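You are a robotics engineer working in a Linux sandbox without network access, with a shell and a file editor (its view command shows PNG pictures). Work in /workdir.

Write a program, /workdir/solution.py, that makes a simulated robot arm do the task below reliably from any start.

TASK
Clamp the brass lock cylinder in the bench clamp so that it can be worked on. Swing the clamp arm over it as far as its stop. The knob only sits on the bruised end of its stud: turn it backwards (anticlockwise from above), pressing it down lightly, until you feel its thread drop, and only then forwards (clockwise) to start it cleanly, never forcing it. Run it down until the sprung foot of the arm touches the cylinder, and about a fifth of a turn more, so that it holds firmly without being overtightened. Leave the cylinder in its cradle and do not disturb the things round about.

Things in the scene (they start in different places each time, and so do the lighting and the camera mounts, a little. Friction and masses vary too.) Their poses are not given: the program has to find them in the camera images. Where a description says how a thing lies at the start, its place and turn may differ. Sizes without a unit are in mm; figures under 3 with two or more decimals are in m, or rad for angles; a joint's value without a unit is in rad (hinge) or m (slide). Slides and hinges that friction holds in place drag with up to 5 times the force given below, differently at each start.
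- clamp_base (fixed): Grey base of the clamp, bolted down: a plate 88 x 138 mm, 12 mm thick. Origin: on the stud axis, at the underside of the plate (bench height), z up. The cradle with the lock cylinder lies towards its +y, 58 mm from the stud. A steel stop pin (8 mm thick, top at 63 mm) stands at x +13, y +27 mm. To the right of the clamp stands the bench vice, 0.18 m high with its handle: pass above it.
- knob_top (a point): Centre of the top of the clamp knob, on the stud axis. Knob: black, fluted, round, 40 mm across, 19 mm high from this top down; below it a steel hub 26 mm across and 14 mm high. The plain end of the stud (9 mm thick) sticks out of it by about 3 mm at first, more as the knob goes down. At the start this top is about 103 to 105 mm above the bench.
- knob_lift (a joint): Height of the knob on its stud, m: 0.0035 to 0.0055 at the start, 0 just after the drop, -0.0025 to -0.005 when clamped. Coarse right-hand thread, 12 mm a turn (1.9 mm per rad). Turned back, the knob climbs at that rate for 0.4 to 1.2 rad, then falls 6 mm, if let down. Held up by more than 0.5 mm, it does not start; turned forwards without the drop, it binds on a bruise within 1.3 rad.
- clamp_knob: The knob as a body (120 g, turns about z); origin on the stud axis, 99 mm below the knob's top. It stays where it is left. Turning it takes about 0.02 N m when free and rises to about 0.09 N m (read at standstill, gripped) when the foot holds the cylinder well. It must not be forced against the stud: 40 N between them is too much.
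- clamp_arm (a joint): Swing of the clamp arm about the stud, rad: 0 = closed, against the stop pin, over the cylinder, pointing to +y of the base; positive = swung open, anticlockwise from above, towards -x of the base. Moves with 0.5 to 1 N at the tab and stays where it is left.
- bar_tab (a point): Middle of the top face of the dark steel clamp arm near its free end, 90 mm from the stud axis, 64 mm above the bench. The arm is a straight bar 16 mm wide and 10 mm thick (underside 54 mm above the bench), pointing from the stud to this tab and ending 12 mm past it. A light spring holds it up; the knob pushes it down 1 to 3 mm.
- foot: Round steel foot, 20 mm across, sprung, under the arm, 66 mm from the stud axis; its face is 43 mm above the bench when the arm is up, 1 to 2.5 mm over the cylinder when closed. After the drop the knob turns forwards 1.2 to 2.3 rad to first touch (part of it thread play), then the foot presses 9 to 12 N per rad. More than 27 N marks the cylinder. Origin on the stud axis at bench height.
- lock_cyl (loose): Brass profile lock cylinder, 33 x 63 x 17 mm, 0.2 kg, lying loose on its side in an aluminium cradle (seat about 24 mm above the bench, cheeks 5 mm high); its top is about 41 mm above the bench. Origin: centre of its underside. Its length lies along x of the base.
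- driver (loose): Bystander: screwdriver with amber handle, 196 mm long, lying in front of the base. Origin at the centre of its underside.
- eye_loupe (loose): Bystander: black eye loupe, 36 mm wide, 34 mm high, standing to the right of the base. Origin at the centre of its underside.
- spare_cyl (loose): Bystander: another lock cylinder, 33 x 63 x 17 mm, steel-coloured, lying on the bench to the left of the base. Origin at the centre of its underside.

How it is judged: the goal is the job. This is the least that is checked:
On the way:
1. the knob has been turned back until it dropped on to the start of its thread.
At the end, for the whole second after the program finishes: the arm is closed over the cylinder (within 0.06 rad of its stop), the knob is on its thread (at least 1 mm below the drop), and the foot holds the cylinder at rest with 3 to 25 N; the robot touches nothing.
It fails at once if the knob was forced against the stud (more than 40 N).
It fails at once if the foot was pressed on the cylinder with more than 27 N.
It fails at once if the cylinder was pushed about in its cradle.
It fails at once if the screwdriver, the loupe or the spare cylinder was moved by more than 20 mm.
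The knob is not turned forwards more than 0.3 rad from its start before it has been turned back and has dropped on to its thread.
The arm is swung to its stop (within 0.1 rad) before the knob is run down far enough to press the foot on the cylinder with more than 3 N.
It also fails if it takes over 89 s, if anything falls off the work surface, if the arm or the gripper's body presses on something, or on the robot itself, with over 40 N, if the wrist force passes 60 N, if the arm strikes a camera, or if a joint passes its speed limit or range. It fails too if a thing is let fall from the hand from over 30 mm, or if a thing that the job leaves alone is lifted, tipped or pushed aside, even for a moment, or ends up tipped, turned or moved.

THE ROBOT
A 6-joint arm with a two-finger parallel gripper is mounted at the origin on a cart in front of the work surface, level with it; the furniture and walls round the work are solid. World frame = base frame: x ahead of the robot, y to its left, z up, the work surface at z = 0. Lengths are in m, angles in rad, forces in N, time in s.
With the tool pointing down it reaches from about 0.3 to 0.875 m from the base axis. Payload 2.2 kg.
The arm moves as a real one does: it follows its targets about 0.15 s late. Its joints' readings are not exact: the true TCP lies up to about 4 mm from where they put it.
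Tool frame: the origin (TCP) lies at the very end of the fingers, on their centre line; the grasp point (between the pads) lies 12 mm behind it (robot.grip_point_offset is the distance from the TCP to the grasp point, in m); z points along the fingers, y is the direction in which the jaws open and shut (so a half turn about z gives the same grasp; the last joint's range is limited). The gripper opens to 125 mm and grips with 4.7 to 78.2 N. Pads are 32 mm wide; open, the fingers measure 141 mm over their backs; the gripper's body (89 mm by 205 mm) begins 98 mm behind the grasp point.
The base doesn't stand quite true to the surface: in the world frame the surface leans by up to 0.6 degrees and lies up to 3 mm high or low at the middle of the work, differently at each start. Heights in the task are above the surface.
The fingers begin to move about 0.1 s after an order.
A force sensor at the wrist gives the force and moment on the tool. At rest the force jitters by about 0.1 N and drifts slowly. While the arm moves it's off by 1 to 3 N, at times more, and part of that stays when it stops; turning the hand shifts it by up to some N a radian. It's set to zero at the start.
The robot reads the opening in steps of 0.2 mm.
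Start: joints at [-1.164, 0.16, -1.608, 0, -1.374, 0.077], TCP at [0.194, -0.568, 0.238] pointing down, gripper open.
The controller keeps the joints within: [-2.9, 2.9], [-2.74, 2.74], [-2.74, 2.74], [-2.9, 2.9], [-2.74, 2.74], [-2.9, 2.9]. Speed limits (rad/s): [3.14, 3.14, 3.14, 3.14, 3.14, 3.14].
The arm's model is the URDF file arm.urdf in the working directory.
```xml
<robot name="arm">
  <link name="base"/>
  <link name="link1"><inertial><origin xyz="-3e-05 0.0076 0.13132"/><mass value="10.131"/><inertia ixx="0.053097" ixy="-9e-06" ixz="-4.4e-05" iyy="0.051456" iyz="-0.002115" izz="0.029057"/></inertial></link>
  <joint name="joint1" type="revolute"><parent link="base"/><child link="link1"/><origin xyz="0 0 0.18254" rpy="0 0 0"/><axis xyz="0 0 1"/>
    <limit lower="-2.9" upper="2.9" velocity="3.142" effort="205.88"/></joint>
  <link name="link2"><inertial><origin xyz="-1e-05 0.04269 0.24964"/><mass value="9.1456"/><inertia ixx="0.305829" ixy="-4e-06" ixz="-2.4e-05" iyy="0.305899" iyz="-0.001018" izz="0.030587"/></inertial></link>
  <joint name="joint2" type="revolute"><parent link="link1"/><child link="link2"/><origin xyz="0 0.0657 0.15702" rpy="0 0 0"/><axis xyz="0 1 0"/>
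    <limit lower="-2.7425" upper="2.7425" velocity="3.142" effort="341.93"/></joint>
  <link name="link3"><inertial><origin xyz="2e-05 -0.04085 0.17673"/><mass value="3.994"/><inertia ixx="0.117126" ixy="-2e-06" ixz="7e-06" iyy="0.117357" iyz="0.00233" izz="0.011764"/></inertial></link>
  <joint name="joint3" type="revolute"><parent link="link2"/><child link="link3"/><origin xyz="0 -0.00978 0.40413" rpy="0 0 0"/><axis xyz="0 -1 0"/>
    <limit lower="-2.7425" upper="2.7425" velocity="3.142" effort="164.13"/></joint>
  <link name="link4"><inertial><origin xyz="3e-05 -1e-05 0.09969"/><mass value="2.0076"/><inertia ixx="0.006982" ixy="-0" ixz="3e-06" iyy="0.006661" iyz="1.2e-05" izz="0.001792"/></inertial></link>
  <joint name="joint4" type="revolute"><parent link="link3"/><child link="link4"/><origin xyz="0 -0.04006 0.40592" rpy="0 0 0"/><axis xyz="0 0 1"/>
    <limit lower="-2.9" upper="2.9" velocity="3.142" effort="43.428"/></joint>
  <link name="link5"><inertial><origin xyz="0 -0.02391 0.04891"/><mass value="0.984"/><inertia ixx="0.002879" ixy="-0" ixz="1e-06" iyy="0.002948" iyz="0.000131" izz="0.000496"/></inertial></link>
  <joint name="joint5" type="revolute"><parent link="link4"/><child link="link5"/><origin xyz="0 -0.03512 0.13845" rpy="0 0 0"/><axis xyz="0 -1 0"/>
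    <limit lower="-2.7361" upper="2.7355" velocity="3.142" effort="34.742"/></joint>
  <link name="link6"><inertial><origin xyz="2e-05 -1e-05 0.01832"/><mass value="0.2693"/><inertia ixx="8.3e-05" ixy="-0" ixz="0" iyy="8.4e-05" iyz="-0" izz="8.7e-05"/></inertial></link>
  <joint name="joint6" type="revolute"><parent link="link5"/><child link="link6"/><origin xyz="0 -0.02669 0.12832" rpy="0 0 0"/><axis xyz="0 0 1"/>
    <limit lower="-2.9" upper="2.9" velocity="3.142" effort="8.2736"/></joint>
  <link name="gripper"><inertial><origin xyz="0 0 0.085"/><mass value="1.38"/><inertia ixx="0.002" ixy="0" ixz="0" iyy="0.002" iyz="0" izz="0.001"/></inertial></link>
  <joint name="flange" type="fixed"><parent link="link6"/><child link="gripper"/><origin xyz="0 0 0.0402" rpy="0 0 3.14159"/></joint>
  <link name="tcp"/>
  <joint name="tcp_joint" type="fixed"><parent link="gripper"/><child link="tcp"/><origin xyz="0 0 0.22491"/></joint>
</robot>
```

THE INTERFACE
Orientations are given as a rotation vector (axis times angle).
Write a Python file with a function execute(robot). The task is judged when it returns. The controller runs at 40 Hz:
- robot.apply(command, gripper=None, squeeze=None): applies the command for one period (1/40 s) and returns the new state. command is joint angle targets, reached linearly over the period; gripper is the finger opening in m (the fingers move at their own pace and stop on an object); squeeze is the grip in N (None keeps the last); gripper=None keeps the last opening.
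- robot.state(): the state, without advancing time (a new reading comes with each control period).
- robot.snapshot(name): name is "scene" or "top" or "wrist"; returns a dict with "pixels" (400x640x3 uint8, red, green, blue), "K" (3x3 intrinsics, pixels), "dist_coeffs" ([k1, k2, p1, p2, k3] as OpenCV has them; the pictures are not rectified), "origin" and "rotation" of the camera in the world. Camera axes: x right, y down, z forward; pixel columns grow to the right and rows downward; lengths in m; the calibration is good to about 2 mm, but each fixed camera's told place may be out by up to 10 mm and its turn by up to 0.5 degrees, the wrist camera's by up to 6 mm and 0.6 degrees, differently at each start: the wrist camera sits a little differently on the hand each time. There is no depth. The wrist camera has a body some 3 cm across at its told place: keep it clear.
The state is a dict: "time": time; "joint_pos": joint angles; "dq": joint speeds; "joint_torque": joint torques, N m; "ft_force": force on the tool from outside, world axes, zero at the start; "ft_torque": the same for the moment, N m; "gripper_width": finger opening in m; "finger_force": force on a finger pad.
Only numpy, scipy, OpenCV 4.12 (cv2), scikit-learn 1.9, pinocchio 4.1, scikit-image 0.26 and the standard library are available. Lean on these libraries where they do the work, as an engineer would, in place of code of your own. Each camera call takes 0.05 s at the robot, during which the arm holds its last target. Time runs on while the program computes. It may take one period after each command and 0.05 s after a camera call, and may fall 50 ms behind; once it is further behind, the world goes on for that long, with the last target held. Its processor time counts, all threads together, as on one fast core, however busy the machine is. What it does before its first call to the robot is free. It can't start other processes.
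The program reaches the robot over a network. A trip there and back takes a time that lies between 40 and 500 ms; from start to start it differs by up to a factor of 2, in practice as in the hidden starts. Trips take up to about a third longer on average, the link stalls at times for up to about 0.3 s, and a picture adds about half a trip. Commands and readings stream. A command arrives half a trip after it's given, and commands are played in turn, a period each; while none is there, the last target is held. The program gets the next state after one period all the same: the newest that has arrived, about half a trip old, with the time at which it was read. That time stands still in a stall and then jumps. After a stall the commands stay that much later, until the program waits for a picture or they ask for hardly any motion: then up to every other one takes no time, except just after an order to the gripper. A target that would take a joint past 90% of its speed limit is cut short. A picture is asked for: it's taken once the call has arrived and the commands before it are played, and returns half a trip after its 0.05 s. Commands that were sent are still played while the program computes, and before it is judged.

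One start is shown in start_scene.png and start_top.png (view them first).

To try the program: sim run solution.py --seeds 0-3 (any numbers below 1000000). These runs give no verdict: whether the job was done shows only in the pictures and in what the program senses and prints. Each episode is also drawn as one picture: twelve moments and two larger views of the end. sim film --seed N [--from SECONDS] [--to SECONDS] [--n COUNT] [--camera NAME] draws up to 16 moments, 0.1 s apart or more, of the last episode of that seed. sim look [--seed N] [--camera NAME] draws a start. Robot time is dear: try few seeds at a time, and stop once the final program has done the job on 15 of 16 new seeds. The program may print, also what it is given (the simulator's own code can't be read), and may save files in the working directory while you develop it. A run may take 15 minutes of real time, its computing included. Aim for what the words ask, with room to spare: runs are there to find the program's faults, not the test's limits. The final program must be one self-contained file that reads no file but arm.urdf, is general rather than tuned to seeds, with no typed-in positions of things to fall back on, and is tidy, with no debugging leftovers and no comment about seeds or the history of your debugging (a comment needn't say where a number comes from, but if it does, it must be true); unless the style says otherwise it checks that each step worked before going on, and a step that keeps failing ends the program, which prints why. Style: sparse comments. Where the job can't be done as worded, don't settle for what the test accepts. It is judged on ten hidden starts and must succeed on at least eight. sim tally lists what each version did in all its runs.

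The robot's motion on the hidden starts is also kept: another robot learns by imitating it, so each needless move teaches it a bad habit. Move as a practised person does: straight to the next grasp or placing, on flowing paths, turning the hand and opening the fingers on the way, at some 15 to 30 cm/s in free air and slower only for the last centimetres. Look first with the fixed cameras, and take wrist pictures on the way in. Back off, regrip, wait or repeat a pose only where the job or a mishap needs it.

View /workdir/start_scene.png

View /workdir/start_top.png

```bash
cd /workdir; ls -la; cat arm.urdf | head -50; sim --help; sim run --help; sim look --help; sim film --help; nproc
```

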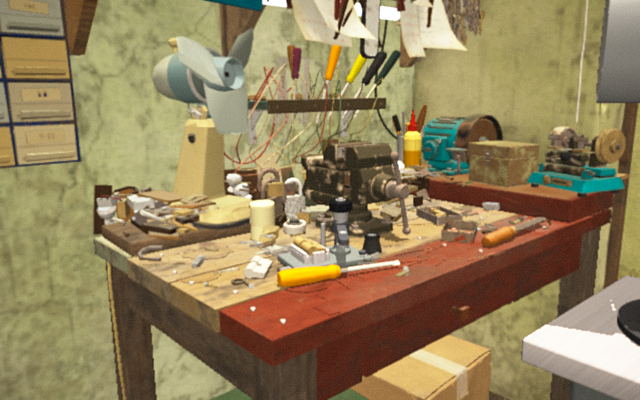

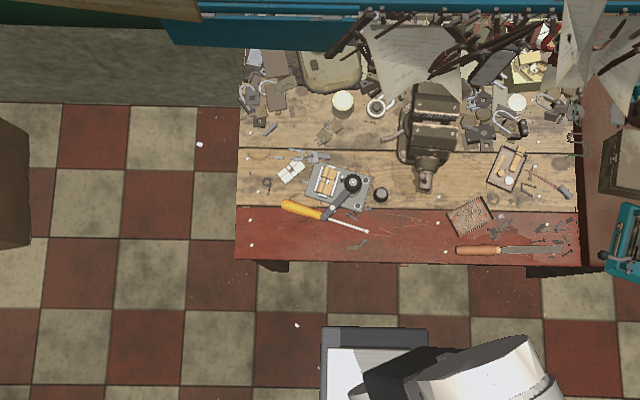

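```text
total 844
drwxr-xr-x  3 agent agent   4096 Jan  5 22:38 .
drwxr-xr-x 23 root  root    4096 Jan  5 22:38 ..
-rw-r--r--  1 agent agent   3061 Jan  1  1970 arm.urdf
drwxr-xr-x  2 agent agent   4096 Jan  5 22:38 pics
-rw-r--r--  1 agent agent 463293 Jan  1  1970 start_scene.png
-rw-r--r--  1 agent agent 380519 Jan  1  1970 start_top.png
<robot name="arm">
  <link name="base"/>
  <link name="link1"><inertial><origin xyz="-3e-05 0.0076 0.13132"/><mass value="10.131"/><inertia ixx="0.053097" ixy="-9e-06" ixz="-4.4e-05" iyy="0.051456" iyz="-0.002115" izz="0.029057"/></inertial></link>
  <joint name="joint1" type="revolute"><parent link="base"/><child link="link1"/><origin xyz="0 0 0.18254" rpy="0 0 0"/><axis xyz="0 0 1"/>
    <limit lower="-2.9" upper="2.9" velocity="3.142" effort="205.88"/></joint>
  <link name="link2"><inertial><origin xyz="-1e-05 0.04269 0.24964"/><mass value="9.1456"/><inertia ixx="0.305829" ixy="-4e-06" ixz="-2.4e-05" iyy="0.305899" iyz="-0.001018" izz="0.030587"/></inertial></link>
  <joint name="joint2" type="revolute"><parent link="link1"/><child link="link2"/><origin xyz="0 0.0657 0.15702" rpy="0 0 0"/><axis xyz="0 1 0"/>
    <limit lower="-2.7425" upper="2.7425" velocity="3.142" effort="341.93"/></joint>
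  <link name="link3"><inertial><origin xyz="2e-05 -0.04085 0.17673"/><mass value="3.994"/><inertia ixx="0.117126" ixy="-2e-06" ixz="7e-06" iyy="0.117357" iyz="0.00233" izz="0.011764"/></inertial></link>
  <joint name="joint3" type="revolute"><parent link="link2"/><child link="link3"/><origin xyz="0 -0.00978 0.40413" rpy="0 0 0"/><axis xyz="0 -1 0"/>
    <limit lower="-2.7425" upper="2.7425" velocity="3.142" effort="164.13"/></joint>
  <link name="link4"><inertial><origin xyz="3e-05 -1e-05 0.09969"/><mass value="2.0076"/><inertia ixx="0.006982" ixy="-0" ixz="3e-06" iyy="0.006661" iyz="1.2e-05" izz="0.001792"/></inertial></link>
  <joint name="joint4" type="revolute"><parent link="link3"/><child link="link4"/><origin xyz="0 -0.04006 0.40592" rpy="0 0 0"/><axis xyz="0 0 1"/>
    <limit lower="-2.9" upper="2.9" velocity="3.142" effort="43.428"/></joint>
  <link name="link5"><inertial><origin xyz="0 -0.02391 0.04891"/><mass value="0.984"/><inertia ixx="0.002879" ixy="-0" ixz="1e-06" iyy="0.002948" iyz="0.000131" izz="0.000496"/></inertial></link>
  <joint name="joint5" type="revolute"><parent link="link4"/><child link="link5"/><origin xyz="0 -0.03512 0.13845" rpy="0 0 0"/><axis xyz="0 -1 0"/>
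    <limit lower="-2.7361" upper="2.7355" velocity="3.142" effort="34.742"/></joint>
  <link name="link6"><inertial><origin xyz="2e-05 -1e-05 0.01832"/><mass value="0.2693"/><inertia ixx="8.3e-05" ixy="-0" ixz="0" iyy="8.4e-05" iyz="-0" izz="8.7e-05"/></inertial></link>
  <joint name="joint6" type="revolute"><parent link="link5"/><child link="link6"/><origin xyz="0 -0.02669 0.12832" rpy="0 0 0"/><axis xyz="0 0 1"/>
    <limit lower="-2.9" upper="2.9" velocity="3.142" effort="8.2736"/></joint>
  <link name="gripper"><inertial><origin xyz="0 0 0.085"/><mass value="1.38"/><inertia ixx="0.002" ixy="0" ixz="0" iyy="0.002" iyz="0" izz="0.001"/></inertial></link>
  <joint name="flange" type="fixed"><parent link="link6"/><child link="gripper"/><origin xyz="0 0 0.0402" rpy="0 0 3.14159"/></joint>
  <link name="tcp"/>
  <joint name="tcp_joint" type="fixed"><parent link="gripper"/><child link="tcp"/><origin xyz="0 0 0.22491"/></joint>
</robot>usage: sim [-h] {run,look,film,tally} ...

positional arguments:
  {run,look,film,tally}

options:
  -h, --help            show this help message and exit
usage: sim run [-h] [--seeds SEEDS] [--film] program

positional arguments:
  program

options:
  -h, --help     show this help message and exit
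  --seeds SEEDS
  --film
usage: sim look [-h] [--seed SEED] [--camera CAMERA]

options:
  -h, --help       show this help message and exit
  --seed SEED
  --camera CAMERA
usage: sim film [-h] [--seed SEED] [--from START] [--to STOP] [--n N]
                [--camera CAMERA]

options:
  -h, --help       show this help message and exit
  --seed SEED
  --from START
  --to STOP
  --n N
  --camera CAMERA
4
```

```bash
cd /workdir; for s in 1 2 3 4 5 6; do sim look --seed $s --camera top; done; sim look --seed 1 --camera wrist; ls pics; which python python3; python3 -c "import cv2,pinocchio;print(1)"; python3 -c "import matplotlib"
```

```text
picture: /workdir/pics/look_1.png
picture: /workdir/pics/look_2.png
picture: /workdir/pics/look_3.png
picture: /workdir/pics/look_4.png
picture: /workdir/pics/look_5.png
picture: /workdir/pics/look_6.png
picture: /workdir/pics/look_7.png
look_1.png
look_2.png
look_3.png
look_4.png
look_5.png
look_6.png
look_7.png
/bin/python
/bin/python3
1
Traceback (most recent call last):
  File "<string>", line 1, in <module>
    import matplotlib
ModuleNotFoundError: No module named 'matplotlib'
```

```bash
cd /workdir; mkdir -p dev; python3 -c "
import cv2,numpy as np
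ims=[cv2.imread(f'pics/look_{i}.png') for i in range(1,7)]
print(ims[0].shape)
s=ims[0].shape[1]/640
c=[cv2.resize(i[int(110*s):int(260*s),int(250*s):int(460*s)],(630,450),interpolation=cv2.INTER_CUBIC) for i in ims]
cv2.imwrite('dev/m.png',np.vstack([np.hstack(c[:3]),np.hstack(c[3:])]))"
```

View /workdir/dev/m.png

View /workdir/pics/look_7.png

```text
(400, 640, 3)
```

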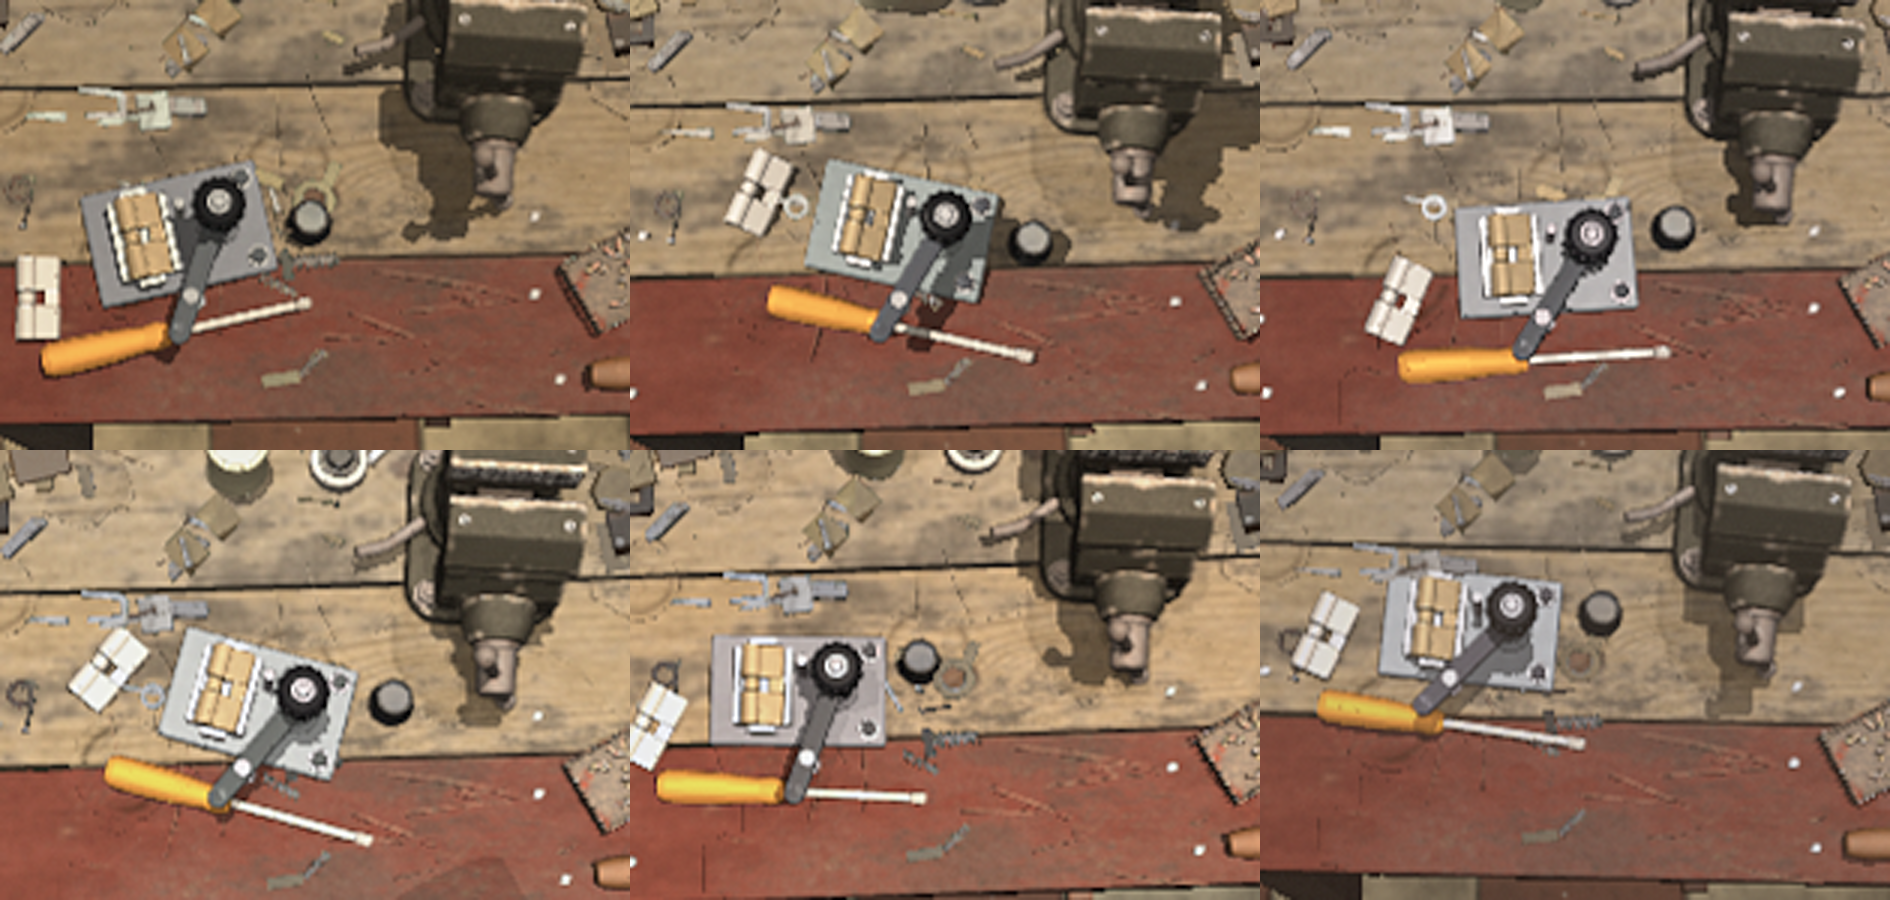

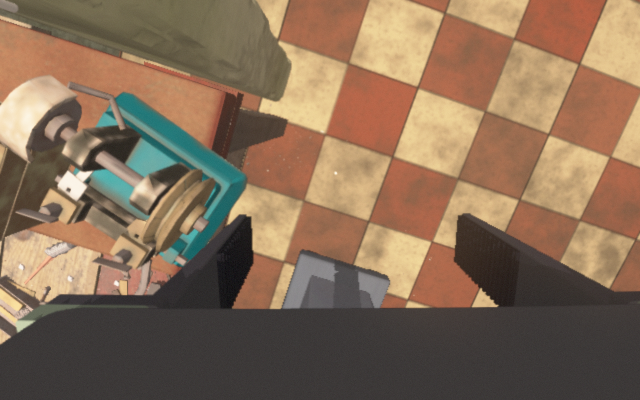

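```bash
cd /workdir; cat > dev/p0.py <<'E'
import numpy as np, pickle, time
def execute(robot):
    np.set_printoptions(precision=4,suppress=True)
    s=robot.state(); print(s, robot.grip_point_offset, [a for a in dir(robot) if a[0]!='_'])
    d={'s':s}
    for n in ('top','scene','wrist'):
        d[n]=robot.snapshot(n); print(n,{k:v for k,v in d[n].items() if k!='pixels'}, robot.state()['time'])
    pickle.dump(d,open('/workdir/dev/s0_%d.pk'%int(time.time()*1000),'wb'))
E
time sim run dev/p0.py --seeds 0-1; ls dev
```

```text
seed 0: ran (1.81 s)
  peaks (forces smoothed over 0.04 s; joint_speed as a share of its limit): {'wrist_N': 0.16, 'joint_speed': 0.0}
  printed:
    {'time': 0.0, 'joint_pos': array([-1.1642,  0.1601, -1.6079,  0.0025, -1.3738,  0.0767]), 'dq': array([ 0.0014, -0.0007, -0.0013, -0.0007, -0.0009,  0.0004]), 'joint_torque': array([ -0.1218, -43.7702,  34.0786,  -1.8715,   0.0377,   0.0013]), 'ft_force': array([0., 0., 0.]), 'ft_torque': array([-0.0001, -0.001 ,  0.0006]), 'finger_force': 0.0, 'gripper_width': 0.124972} 0.0115 ['Unreachable', 'apply', 'grip_point_offset', 'snapshot', 'state']
    top {'K': array([[603.831 ,   0.    , 322.7701],
           [  0.    , 603.831 , 186.0151],
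           [  0.    ,   0.    ,   1.    ]]), 'dist_coeffs': array([0.0642, 0.    , 0.    , 0.    , 0.    ]), 'origin': array([0.2514, 0.173 , 1.3834]), 'rotation': array([-2.1183,  2.1196, -0.2007])} 0.125
    scene {'K': array([[526.1118,   0.    , 322.4244],
           [  0.    , 526.1118, 202.6895],
           [  0.    ,   0.    ,   1.    ]]), 'dist_coeffs': array([0.0287, 0.    , 0.    , 0.    , 0.    ]), 'origin': array([-0.1296,  0.6861,  0.2932]), 'rotation': array([-0.8338,  1.9734, -1.5117])} 0.3
    wrist {'K': array([[347.4579,   0.    , 319.9881],
           [  0.    , 347.4579, 196.7764],
           [  0.    ,   0.    ,   1.    ]]), 'dist_coeffs': array([-0.0336,  0.    ,  0.    ,  0.    ,  0.    ]), 'origin': array([ 0.2397, -0.6237,  0.444 ]), 'rotation': array([ 0.5069, -3.0503, -0.3205])} 0.4667
seed 1: ran (1.67 s)
  peaks (forces smoothed over 0.04 s; joint_speed as a share of its limit): {'wrist_N': 0.13, 'joint_speed': 0.0}
  printed:
    {'time': 0.0, 'joint_pos': array([-1.1643,  0.1601, -1.6181,  0.0024, -1.3738,  0.0767]), 'dq': array([-0.0004,  0.0006, -0.0019, -0.0001,  0.0015,  0.0015]), 'joint_torque': array([  0.2925, -43.9345,  30.2702,  -1.7687,  -0.0846,   0.0052]), 'ft_force': array([0., 0., 0.]), 'ft_torque': array([0.0113, 0.0075, 0.0043]), 'finger_force': 0.0, 'gripper_width': 0.124972} 0.0115 ['Unreachable', 'apply', 'grip_point_offset', 'snapshot', 'state']
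    top {'K': array([[603.831 ,   0.    , 322.7701],
           [  0.    , 603.831 , 186.0151],
           [  0.    ,   0.    ,   1.    ]]), 'dist_coeffs': array([0.0642, 0.    , 0.    , 0.    , 0.    ]), 'origin': array([0.2574, 0.1723, 1.3748]), 'rotation': array([-2.1193,  2.1595, -0.1749])} 0.1
    scene {'K': array([[526.1118,   0.    , 322.4244],
           [  0.    , 526.1118, 202.6895],
           [  0.    ,   0.    ,   1.    ]]), 'dist_coeffs': array([0.0287, 0.    , 0.    , 0.    , 0.    ]), 'origin': array([-0.1093,  0.7075,  0.2909]), 'rotation': array([-0.8994,  1.9516, -1.5048])} 0.225
    wrist {'K': array([[347.4579,   0.    , 319.9881],
           [  0.    , 347.4579, 196.7764],
           [  0.    ,   0.    ,   1.    ]]), 'dist_coeffs': array([-0.0336,  0.    ,  0.    ,  0.    ,  0.    ]), 'origin': array([ 0.2384, -0.6209,  0.4378]), 'rotation': array([ 0.5059, -3.0461, -0.3358])} 0.35
2 run
m.png
p0.py
s0_1799214942454.pk
s0_1799214943399.pk

real	0m8.292s
user	0m0.017s
sys	0m0.030s
```

```bash
cd /workdir; cat > dev/a0.py <<'E'
import numpy as np, pickle, glob, pinocchio as pin, cv2
from scipy.spatial.transform import Rotation as Ro
np.set_printoptions(precision=4,suppress=True)
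m=pin.buildModelFromUrdf('arm.urdf');D=m.createData();f=m.getFrameId('tcp')
for p in sorted(glob.glob('dev/s0_*')):
    d=pickle.load(open(p,'rb'))
    pin.framesForwardKinematics(m,D,d['s']['joint_pos']);T=D.oMf[f];print(T)
    w=d['wrist'];print(T.rotation.T@(w['origin']-T.translation));print(T.rotation.T@Ro.from_rotvec(w['rotation']).as_matrix())
    t=d['top'];R=Ro.from_rotvec(t['rotation']).as_matrix()
    for uv,z in(((352,183),.104),((323,177),.104),((425,180),.1),((430,110),.18),((237,258),0),((580,265),0),((620,250),.15),((420,90),.5)):
        r=R@np.linalg.solve(t['K'],[*uv,1]);print(uv,t['origin']+r*(z-t['origin'][2])/r[2])
E
python3 dev/a0.py
```

```text
  R =
   0.323359   -0.946274 -0.00203889
  -0.946216   -0.323362   0.0105715
 -0.0106628 -0.00148916   -0.999942
  p =  0.193061 -0.562463   0.23284

[ 0.0677 -0.0243 -0.2056]
[[-0.0002 -0.9783 -0.2074]
 [ 1.     -0.0004  0.0011]
 [-0.0011 -0.2074  0.9783]]
(352, 183) [0.4678 0.1039 0.104 ]
(323, 177) [0.4819 0.1655 0.104 ]
(425, 180) [ 0.472  -0.0529  0.1   ]
(430, 110) [ 0.6036 -0.0557  0.18  ]
(237, 258) [0.3179 0.363  0.    ]
(580, 265) [ 0.2876 -0.412   0.    ]
(620, 250) [ 0.3128 -0.4318  0.15  ]
(420, 90) [0.5423 0.019  0.5   ]
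  R =
    0.323479    -0.946233   0.00217427
   -0.946235    -0.323477   0.00112999
-0.000365906   -0.0024229    -0.999997
  p = 0.195231 -0.56718 0.238281

[ 0.0678 -0.0243 -0.2057]
[[-0.0002 -0.9783 -0.2073]
 [ 1.     -0.0004  0.0011]
 [-0.0011 -0.2073  0.9783]]
(352, 183) [0.507  0.1142 0.104 ]
(323, 177) [0.5203 0.1769 0.104 ]
(425, 180) [ 0.5143 -0.0443  0.1   ]
(430, 110) [ 0.6465 -0.046   0.18  ]
(237, 258) [0.3535 0.3735 0.    ]
(580, 265) [ 0.3372 -0.4069  0.    ]
(620, 250) [ 0.3582 -0.4278  0.15  ]
(420, 90) [0.5736 0.0265 0.5   ]
```

```bash
cd /workdir; cat > dev/core.py <<'E'
import cv2
import numpy as np
import pinocchio as pin
from scipy.interpolate import BPoly
from scipy.ndimage import map_coordinates
from scipy.optimize import least_squares
from scipy.spatial.transform import Rotation
from skimage.feature import peak_local_max

cv2.setNumThreads(1)

DT = 1 / 40
UP = np.array([0.0, 0.0, 1.0])
KNOB_TOP = 0.104
BAR_TOP = 0.064
CYLINDER_TOP = 0.041
PLATE_TOP = 0.012


class Failure(Exception):
    pass


def wrap(angle):
    return (angle + np.pi) % (2 * np.pi) - np.pi


def place(centre, angle, along, across, z):
    """World points given along and to the left of the ray from centre at angle."""
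    c, s = np.cos(angle), np.sin(angle)
    return np.stack(np.broadcast_arrays(centre[0] + along * c - across * s,
                                        centre[1] + along * s + across * c, z), -1)


def grid(along, across):
    return [m.ravel() / 1000 for m in np.meshgrid(along, across)]


class View:
    def __init__(self, shot, shift=np.zeros(3)):
        self.K, self.dist = np.array(shot["K"]), np.array(shot["dist_coeffs"])
        self.R = Rotation.from_rotvec(shot["rotation"]).as_matrix()
        self.origin = shot["origin"] + self.R @ shift
        r, g, b = cv2.split(shot["pixels"].astype(np.float32))
        self.grey = (r + g + b) / 3
        self.warmth = (r - b) / (r + b + 20)

    def project(self, points):
        p = (points - self.origin) @ self.R
        xy = p[..., :2] / p[..., 2:]
        r2 = (xy ** 2).sum(-1, keepdims=True)
        return xy * (1 + r2 * (self.dist[0] + r2 * self.dist[1])) * np.diag(self.K)[:2] + self.K[:2, 2]

    def sample(self, image, points):
        uv = self.project(points)
        return map_coordinates(image, [uv[..., 1], uv[..., 0]], order=1, mode="nearest")


def knob_candidates(view, low, high, step=0.002):
    xs, ys = (np.arange(a, b, step) for a, b in zip(low, high))
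    plan = view.sample(view.grey, place((0, 0), 0, xs[:, None], ys, KNOB_TOP))
    n = round(0.02 / step)
    radius = np.hypot(*np.mgrid[-n:n + 1, -n:n + 1]) * step
    hub, ring = (cv2.filter2D(plan, -1, m / m.sum()) for m in (radius < 0.006, abs(radius - 0.015) < 0.003))
    peaks = peak_local_max((hub - ring) / (ring + 20), min_distance=n, num_peaks=5, threshold_abs=0.5, exclude_border=False)
    return [(np.array([xs[i], ys[j]]), ((hub - ring) / (ring + 20))[i,j]) for i, j in peaks]


def cradle_direction(view, stud):
    angles = np.arange(-np.pi, np.pi, 0.03)[:, None]
    brass = place(stud, angles, *grid([46, 52, 64, 70], [-27, -18, -9, 9, 18, 27]), CYLINDER_TOP - 0.003)
    plate = place(stud, angles, *grid([-30, -10, 10, 30, 85, 92], [-38, -30, 30, 38]), PLATE_TOP)
    score = view.sample(view.warmth, brass).mean(1) - view.sample(view.warmth, plate).mean(1)
    return angles[score.argmax(), 0], score.max()


def bar_direction(view, stud, closed):
    angles = closed + np.arange(-0.2, 1.9, 0.02)[:, None]
    bar = place(stud, angles, *grid([30, 38, 46, 54, 78, 84, 96], [-5, 0, 5]), BAR_TOP)
    head = place(stud, angles, *grid([64, 66, 68], [-2, 0, 2]), BAR_TOP + 0.003)
    steel, screw = (view.sample(view.grey, p).mean(1) for p in (bar, head))
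    tint = sum(abs(view.sample(view.warmth, p)).mean(1) for p in (bar, head))
    score = (screw - steel) / (screw + steel) - 2 * tint
    return angles[score.argmax(), 0], score.max()


def tool_rotation(yaw):
    c, s = np.cos(yaw), np.sin(yaw)
    return np.array([[c, s, 0], [s, -c, 0], [0, 0, -1.0]])


class Arm:
    """Streams poses (x, y, z, yaw) of the downward-pointing tool."""

    def __init__(self, robot):
        self.model = pin.buildModelFromUrdf("arm.urdf")
        self.data = self.model.createData()
        self.tcp = self.model.getFrameId("tcp")
        self.robot = robot
        self.state = robot.state()
        self.q = np.array(self.state["joint_pos"])
        self.target = self.pose()
        self.log = []

    def frame(self, q):
        pin.framesForwardKinematics(self.model, self.data, np.asarray(q))
        return self.data.oMf[self.tcp].copy()

    def pose(self):
        q = self.state["joint_pos"]
        T = self.frame(q)
        rough = q[0] - q[5]
        return np.r_[T.translation, rough + wrap(np.arctan2(T.rotation[1, 0], T.rotation[0, 0]) - rough)]

    def solve(self, pose, q, iterations=3):
        for _ in range(iterations):
            T = self.frame(q)
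            error = np.r_[pose[:3] - T.translation, pin.log3(tool_rotation(pose[3]) @ T.rotation.T)]
            J = pin.computeFrameJacobian(self.model, self.data, q, self.tcp, pin.LOCAL_WORLD_ALIGNED)
            q = q + np.linalg.solve(J, error)
        return q

    def step(self, pose, opening=None, squeeze=None):
        self.target = np.array(pose)
        self.q = self.solve(self.target, self.q)
        self.state = self.robot.apply(self.q, opening, squeeze)
        s = self.state
        self.log.append(np.r_[s["time"], self.target, self.pose(), s["ft_force"], s["ft_torque"], s["gripper_width"], s["finger_force"], s["joint_torque"], s["joint_pos"], self.q])

    def glide(self, controls, speed, opening=None):
        """Follow the Bezier curve from the present target through the given control poses."""
        curve = BPoly(np.array([self.target, *controls])[:, None], [0, 1])(np.linspace(0, 1, 200))
        d = np.diff(curve, axis=0)
        length = np.r_[0, np.cumsum(np.linalg.norm(d * [1, 1, 1, 0.08], axis=1))]
        for s in ramp(length[-1], speed):
            self.step([np.interp(s, length, c) for c in curve.T], opening)
            opening = None


def ramp(distance, speed, rise=0.5):
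    """Positions, one per period, of a smooth rest-to-rest move."""
    n = int(np.ceil((max(distance / speed, rise) + rise) / DT))
    t = (np.arange(n) + 0.5) * DT
    v = np.sin(np.pi / 2 * np.minimum(np.minimum(t, t[::-1]) / rise, 1)) ** 2
    return distance * np.cumsum(v) / v.sum()
E
cat > dev/a1.py <<'E'
exec(open('dev/core.py').read())
import pickle,glob,time
np.set_printoptions(precision=3,suppress=True)
d=pickle.load(open(sorted(glob.glob('dev/s0_*'))[0],'rb'))['top']
for i in range(0,7):
    if i: d['pixels']=cv2.imread(f'pics/look_{i}.png')[...,::-1]
    t=time.time();v=View(d);print(i)
    for c,s in knob_candidates(v,(.25,-.5),(.85,.5)):
        a,sc=cradle_direction(v,c); print('  ',c,np.array([s,a,sc,*bar_direction(v,c,a)]))
    print(time.time()-t)
o=[]
for p in sorted(glob.glob('dev/s0_*')):
    im=pickle.load(open(p,'rb'))['wrist']['pixels'][...,::-1]
    im=(255*(im/255)**.6).astype('uint8')
    o.append(cv2.resize(np.hstack([im[195:320,180:280],im[195:320,435:535]]),None,fx=6,fy=6,interpolation=0))
cv2.imwrite('dev/m.png',np.vstack(o))
E
python3 dev/a1.py
```

View /workdir/dev/m.png

```text
0
   [0.48  0.166] [2.764 1.748 0.216 2.808 0.15 ]
   [ 0.812 -0.306] [ 1.507  2.228  0.043  3.588 -0.294]
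   [ 0.766 -0.14 ] [ 1.377  0.998  0.132  2.618 -0.279]
   [0.468 0.102] [ 1.138  3.038  0.125  4.658 -0.642]
   [ 0.738 -0.204] [ 1.128 -1.402  0.05  -0.002 -0.229]
0.06712555885314941
1
   [0.48  0.166] [2.759 1.748 0.216 2.808 0.147]
   [ 0.812 -0.306] [ 1.513  2.228  0.043  3.588 -0.295]
   [ 0.766 -0.14 ] [ 1.376  0.998  0.128  2.618 -0.281]
   [0.468 0.102] [ 1.141  3.038  0.125  4.658 -0.639]
   [ 0.738 -0.204] [ 1.126 -1.402  0.049  0.038 -0.234]
0.059744834899902344
2
   [0.47  0.098] [2.761 1.358 0.213 2.578 0.23 ]
   [ 0.78  -0.114] [ 1.562 -0.712  0.035  0.448 -0.269]
   [0.452 0.038] [ 1.4    2.858  0.127  4.618 -0.634]
   [ 0.758 -0.138] [ 1.328  0.968  0.14   2.728 -0.134]
   [ 0.83  -0.198] [ 1.259 -0.232  0.142  1.188 -0.424]
0.048334360122680664
3
   [0.456 0.088] [2.046 1.598 0.191 2.598 0.262]
   [ 0.772 -0.126] [ 1.723 -0.772  0.041  0.448 -0.198]
   [ 0.748 -0.148] [ 1.323  0.938  0.141  2.738 -0.114]
   [ 0.794 -0.312] [ 1.154 -0.322  0.038  1.478 -0.287]
   [ 0.83 -0.3 ] [ 1.112  0.818  0.133  0.938 -0.059]
0.04612874984741211
4
   [0.452 0.108] [2.881 1.328 0.207 2.428 0.348]
   [ 0.75  -0.112] [ 2.111  1.928  0.046  2.708 -0.163]
   [ 0.774 -0.3  ] [ 1.738 -0.172  0.057  1.488 -0.237]
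   [0.818 0.048] [ 1.717  1.478  0.16   1.718 -0.154]
   [ 0.726 -0.134] [ 1.633  0.848  0.148  2.668 -0.169]
0.05137777328491211
5
   [0.47  0.176] [2.781 1.568 0.189 2.788 0.254]
   [ 0.766 -0.108] [ 1.814 -0.682  0.048  0.458 -0.301]
   [ 0.746 -0.132] [ 1.675  0.878  0.143  2.678 -0.249]
   [ 0.826 -0.278] [ 1.484  0.848  0.136  1.068 -0.1  ]
   [ 0.792 -0.29 ] [ 1.462 -0.112  0.066  1.468 -0.191]
0.04723310470581055
6
   [ 0.816 -0.202] [ 1.868 -0.652  0.167 -0.792 -0.161]
   [0.514 0.142] [1.828 1.478 0.187 2.338 0.298]
   [ 0.744 -0.138] [ 1.596  0.908  0.098  2.728 -0.121]
   [ 0.82  -0.292] [ 1.503  0.638  0.137  1.898 -0.093]
   [ 0.768 -0.116] [ 1.186 -0.592  0.037  0.848 -0.167]
0.0453946590423584
```

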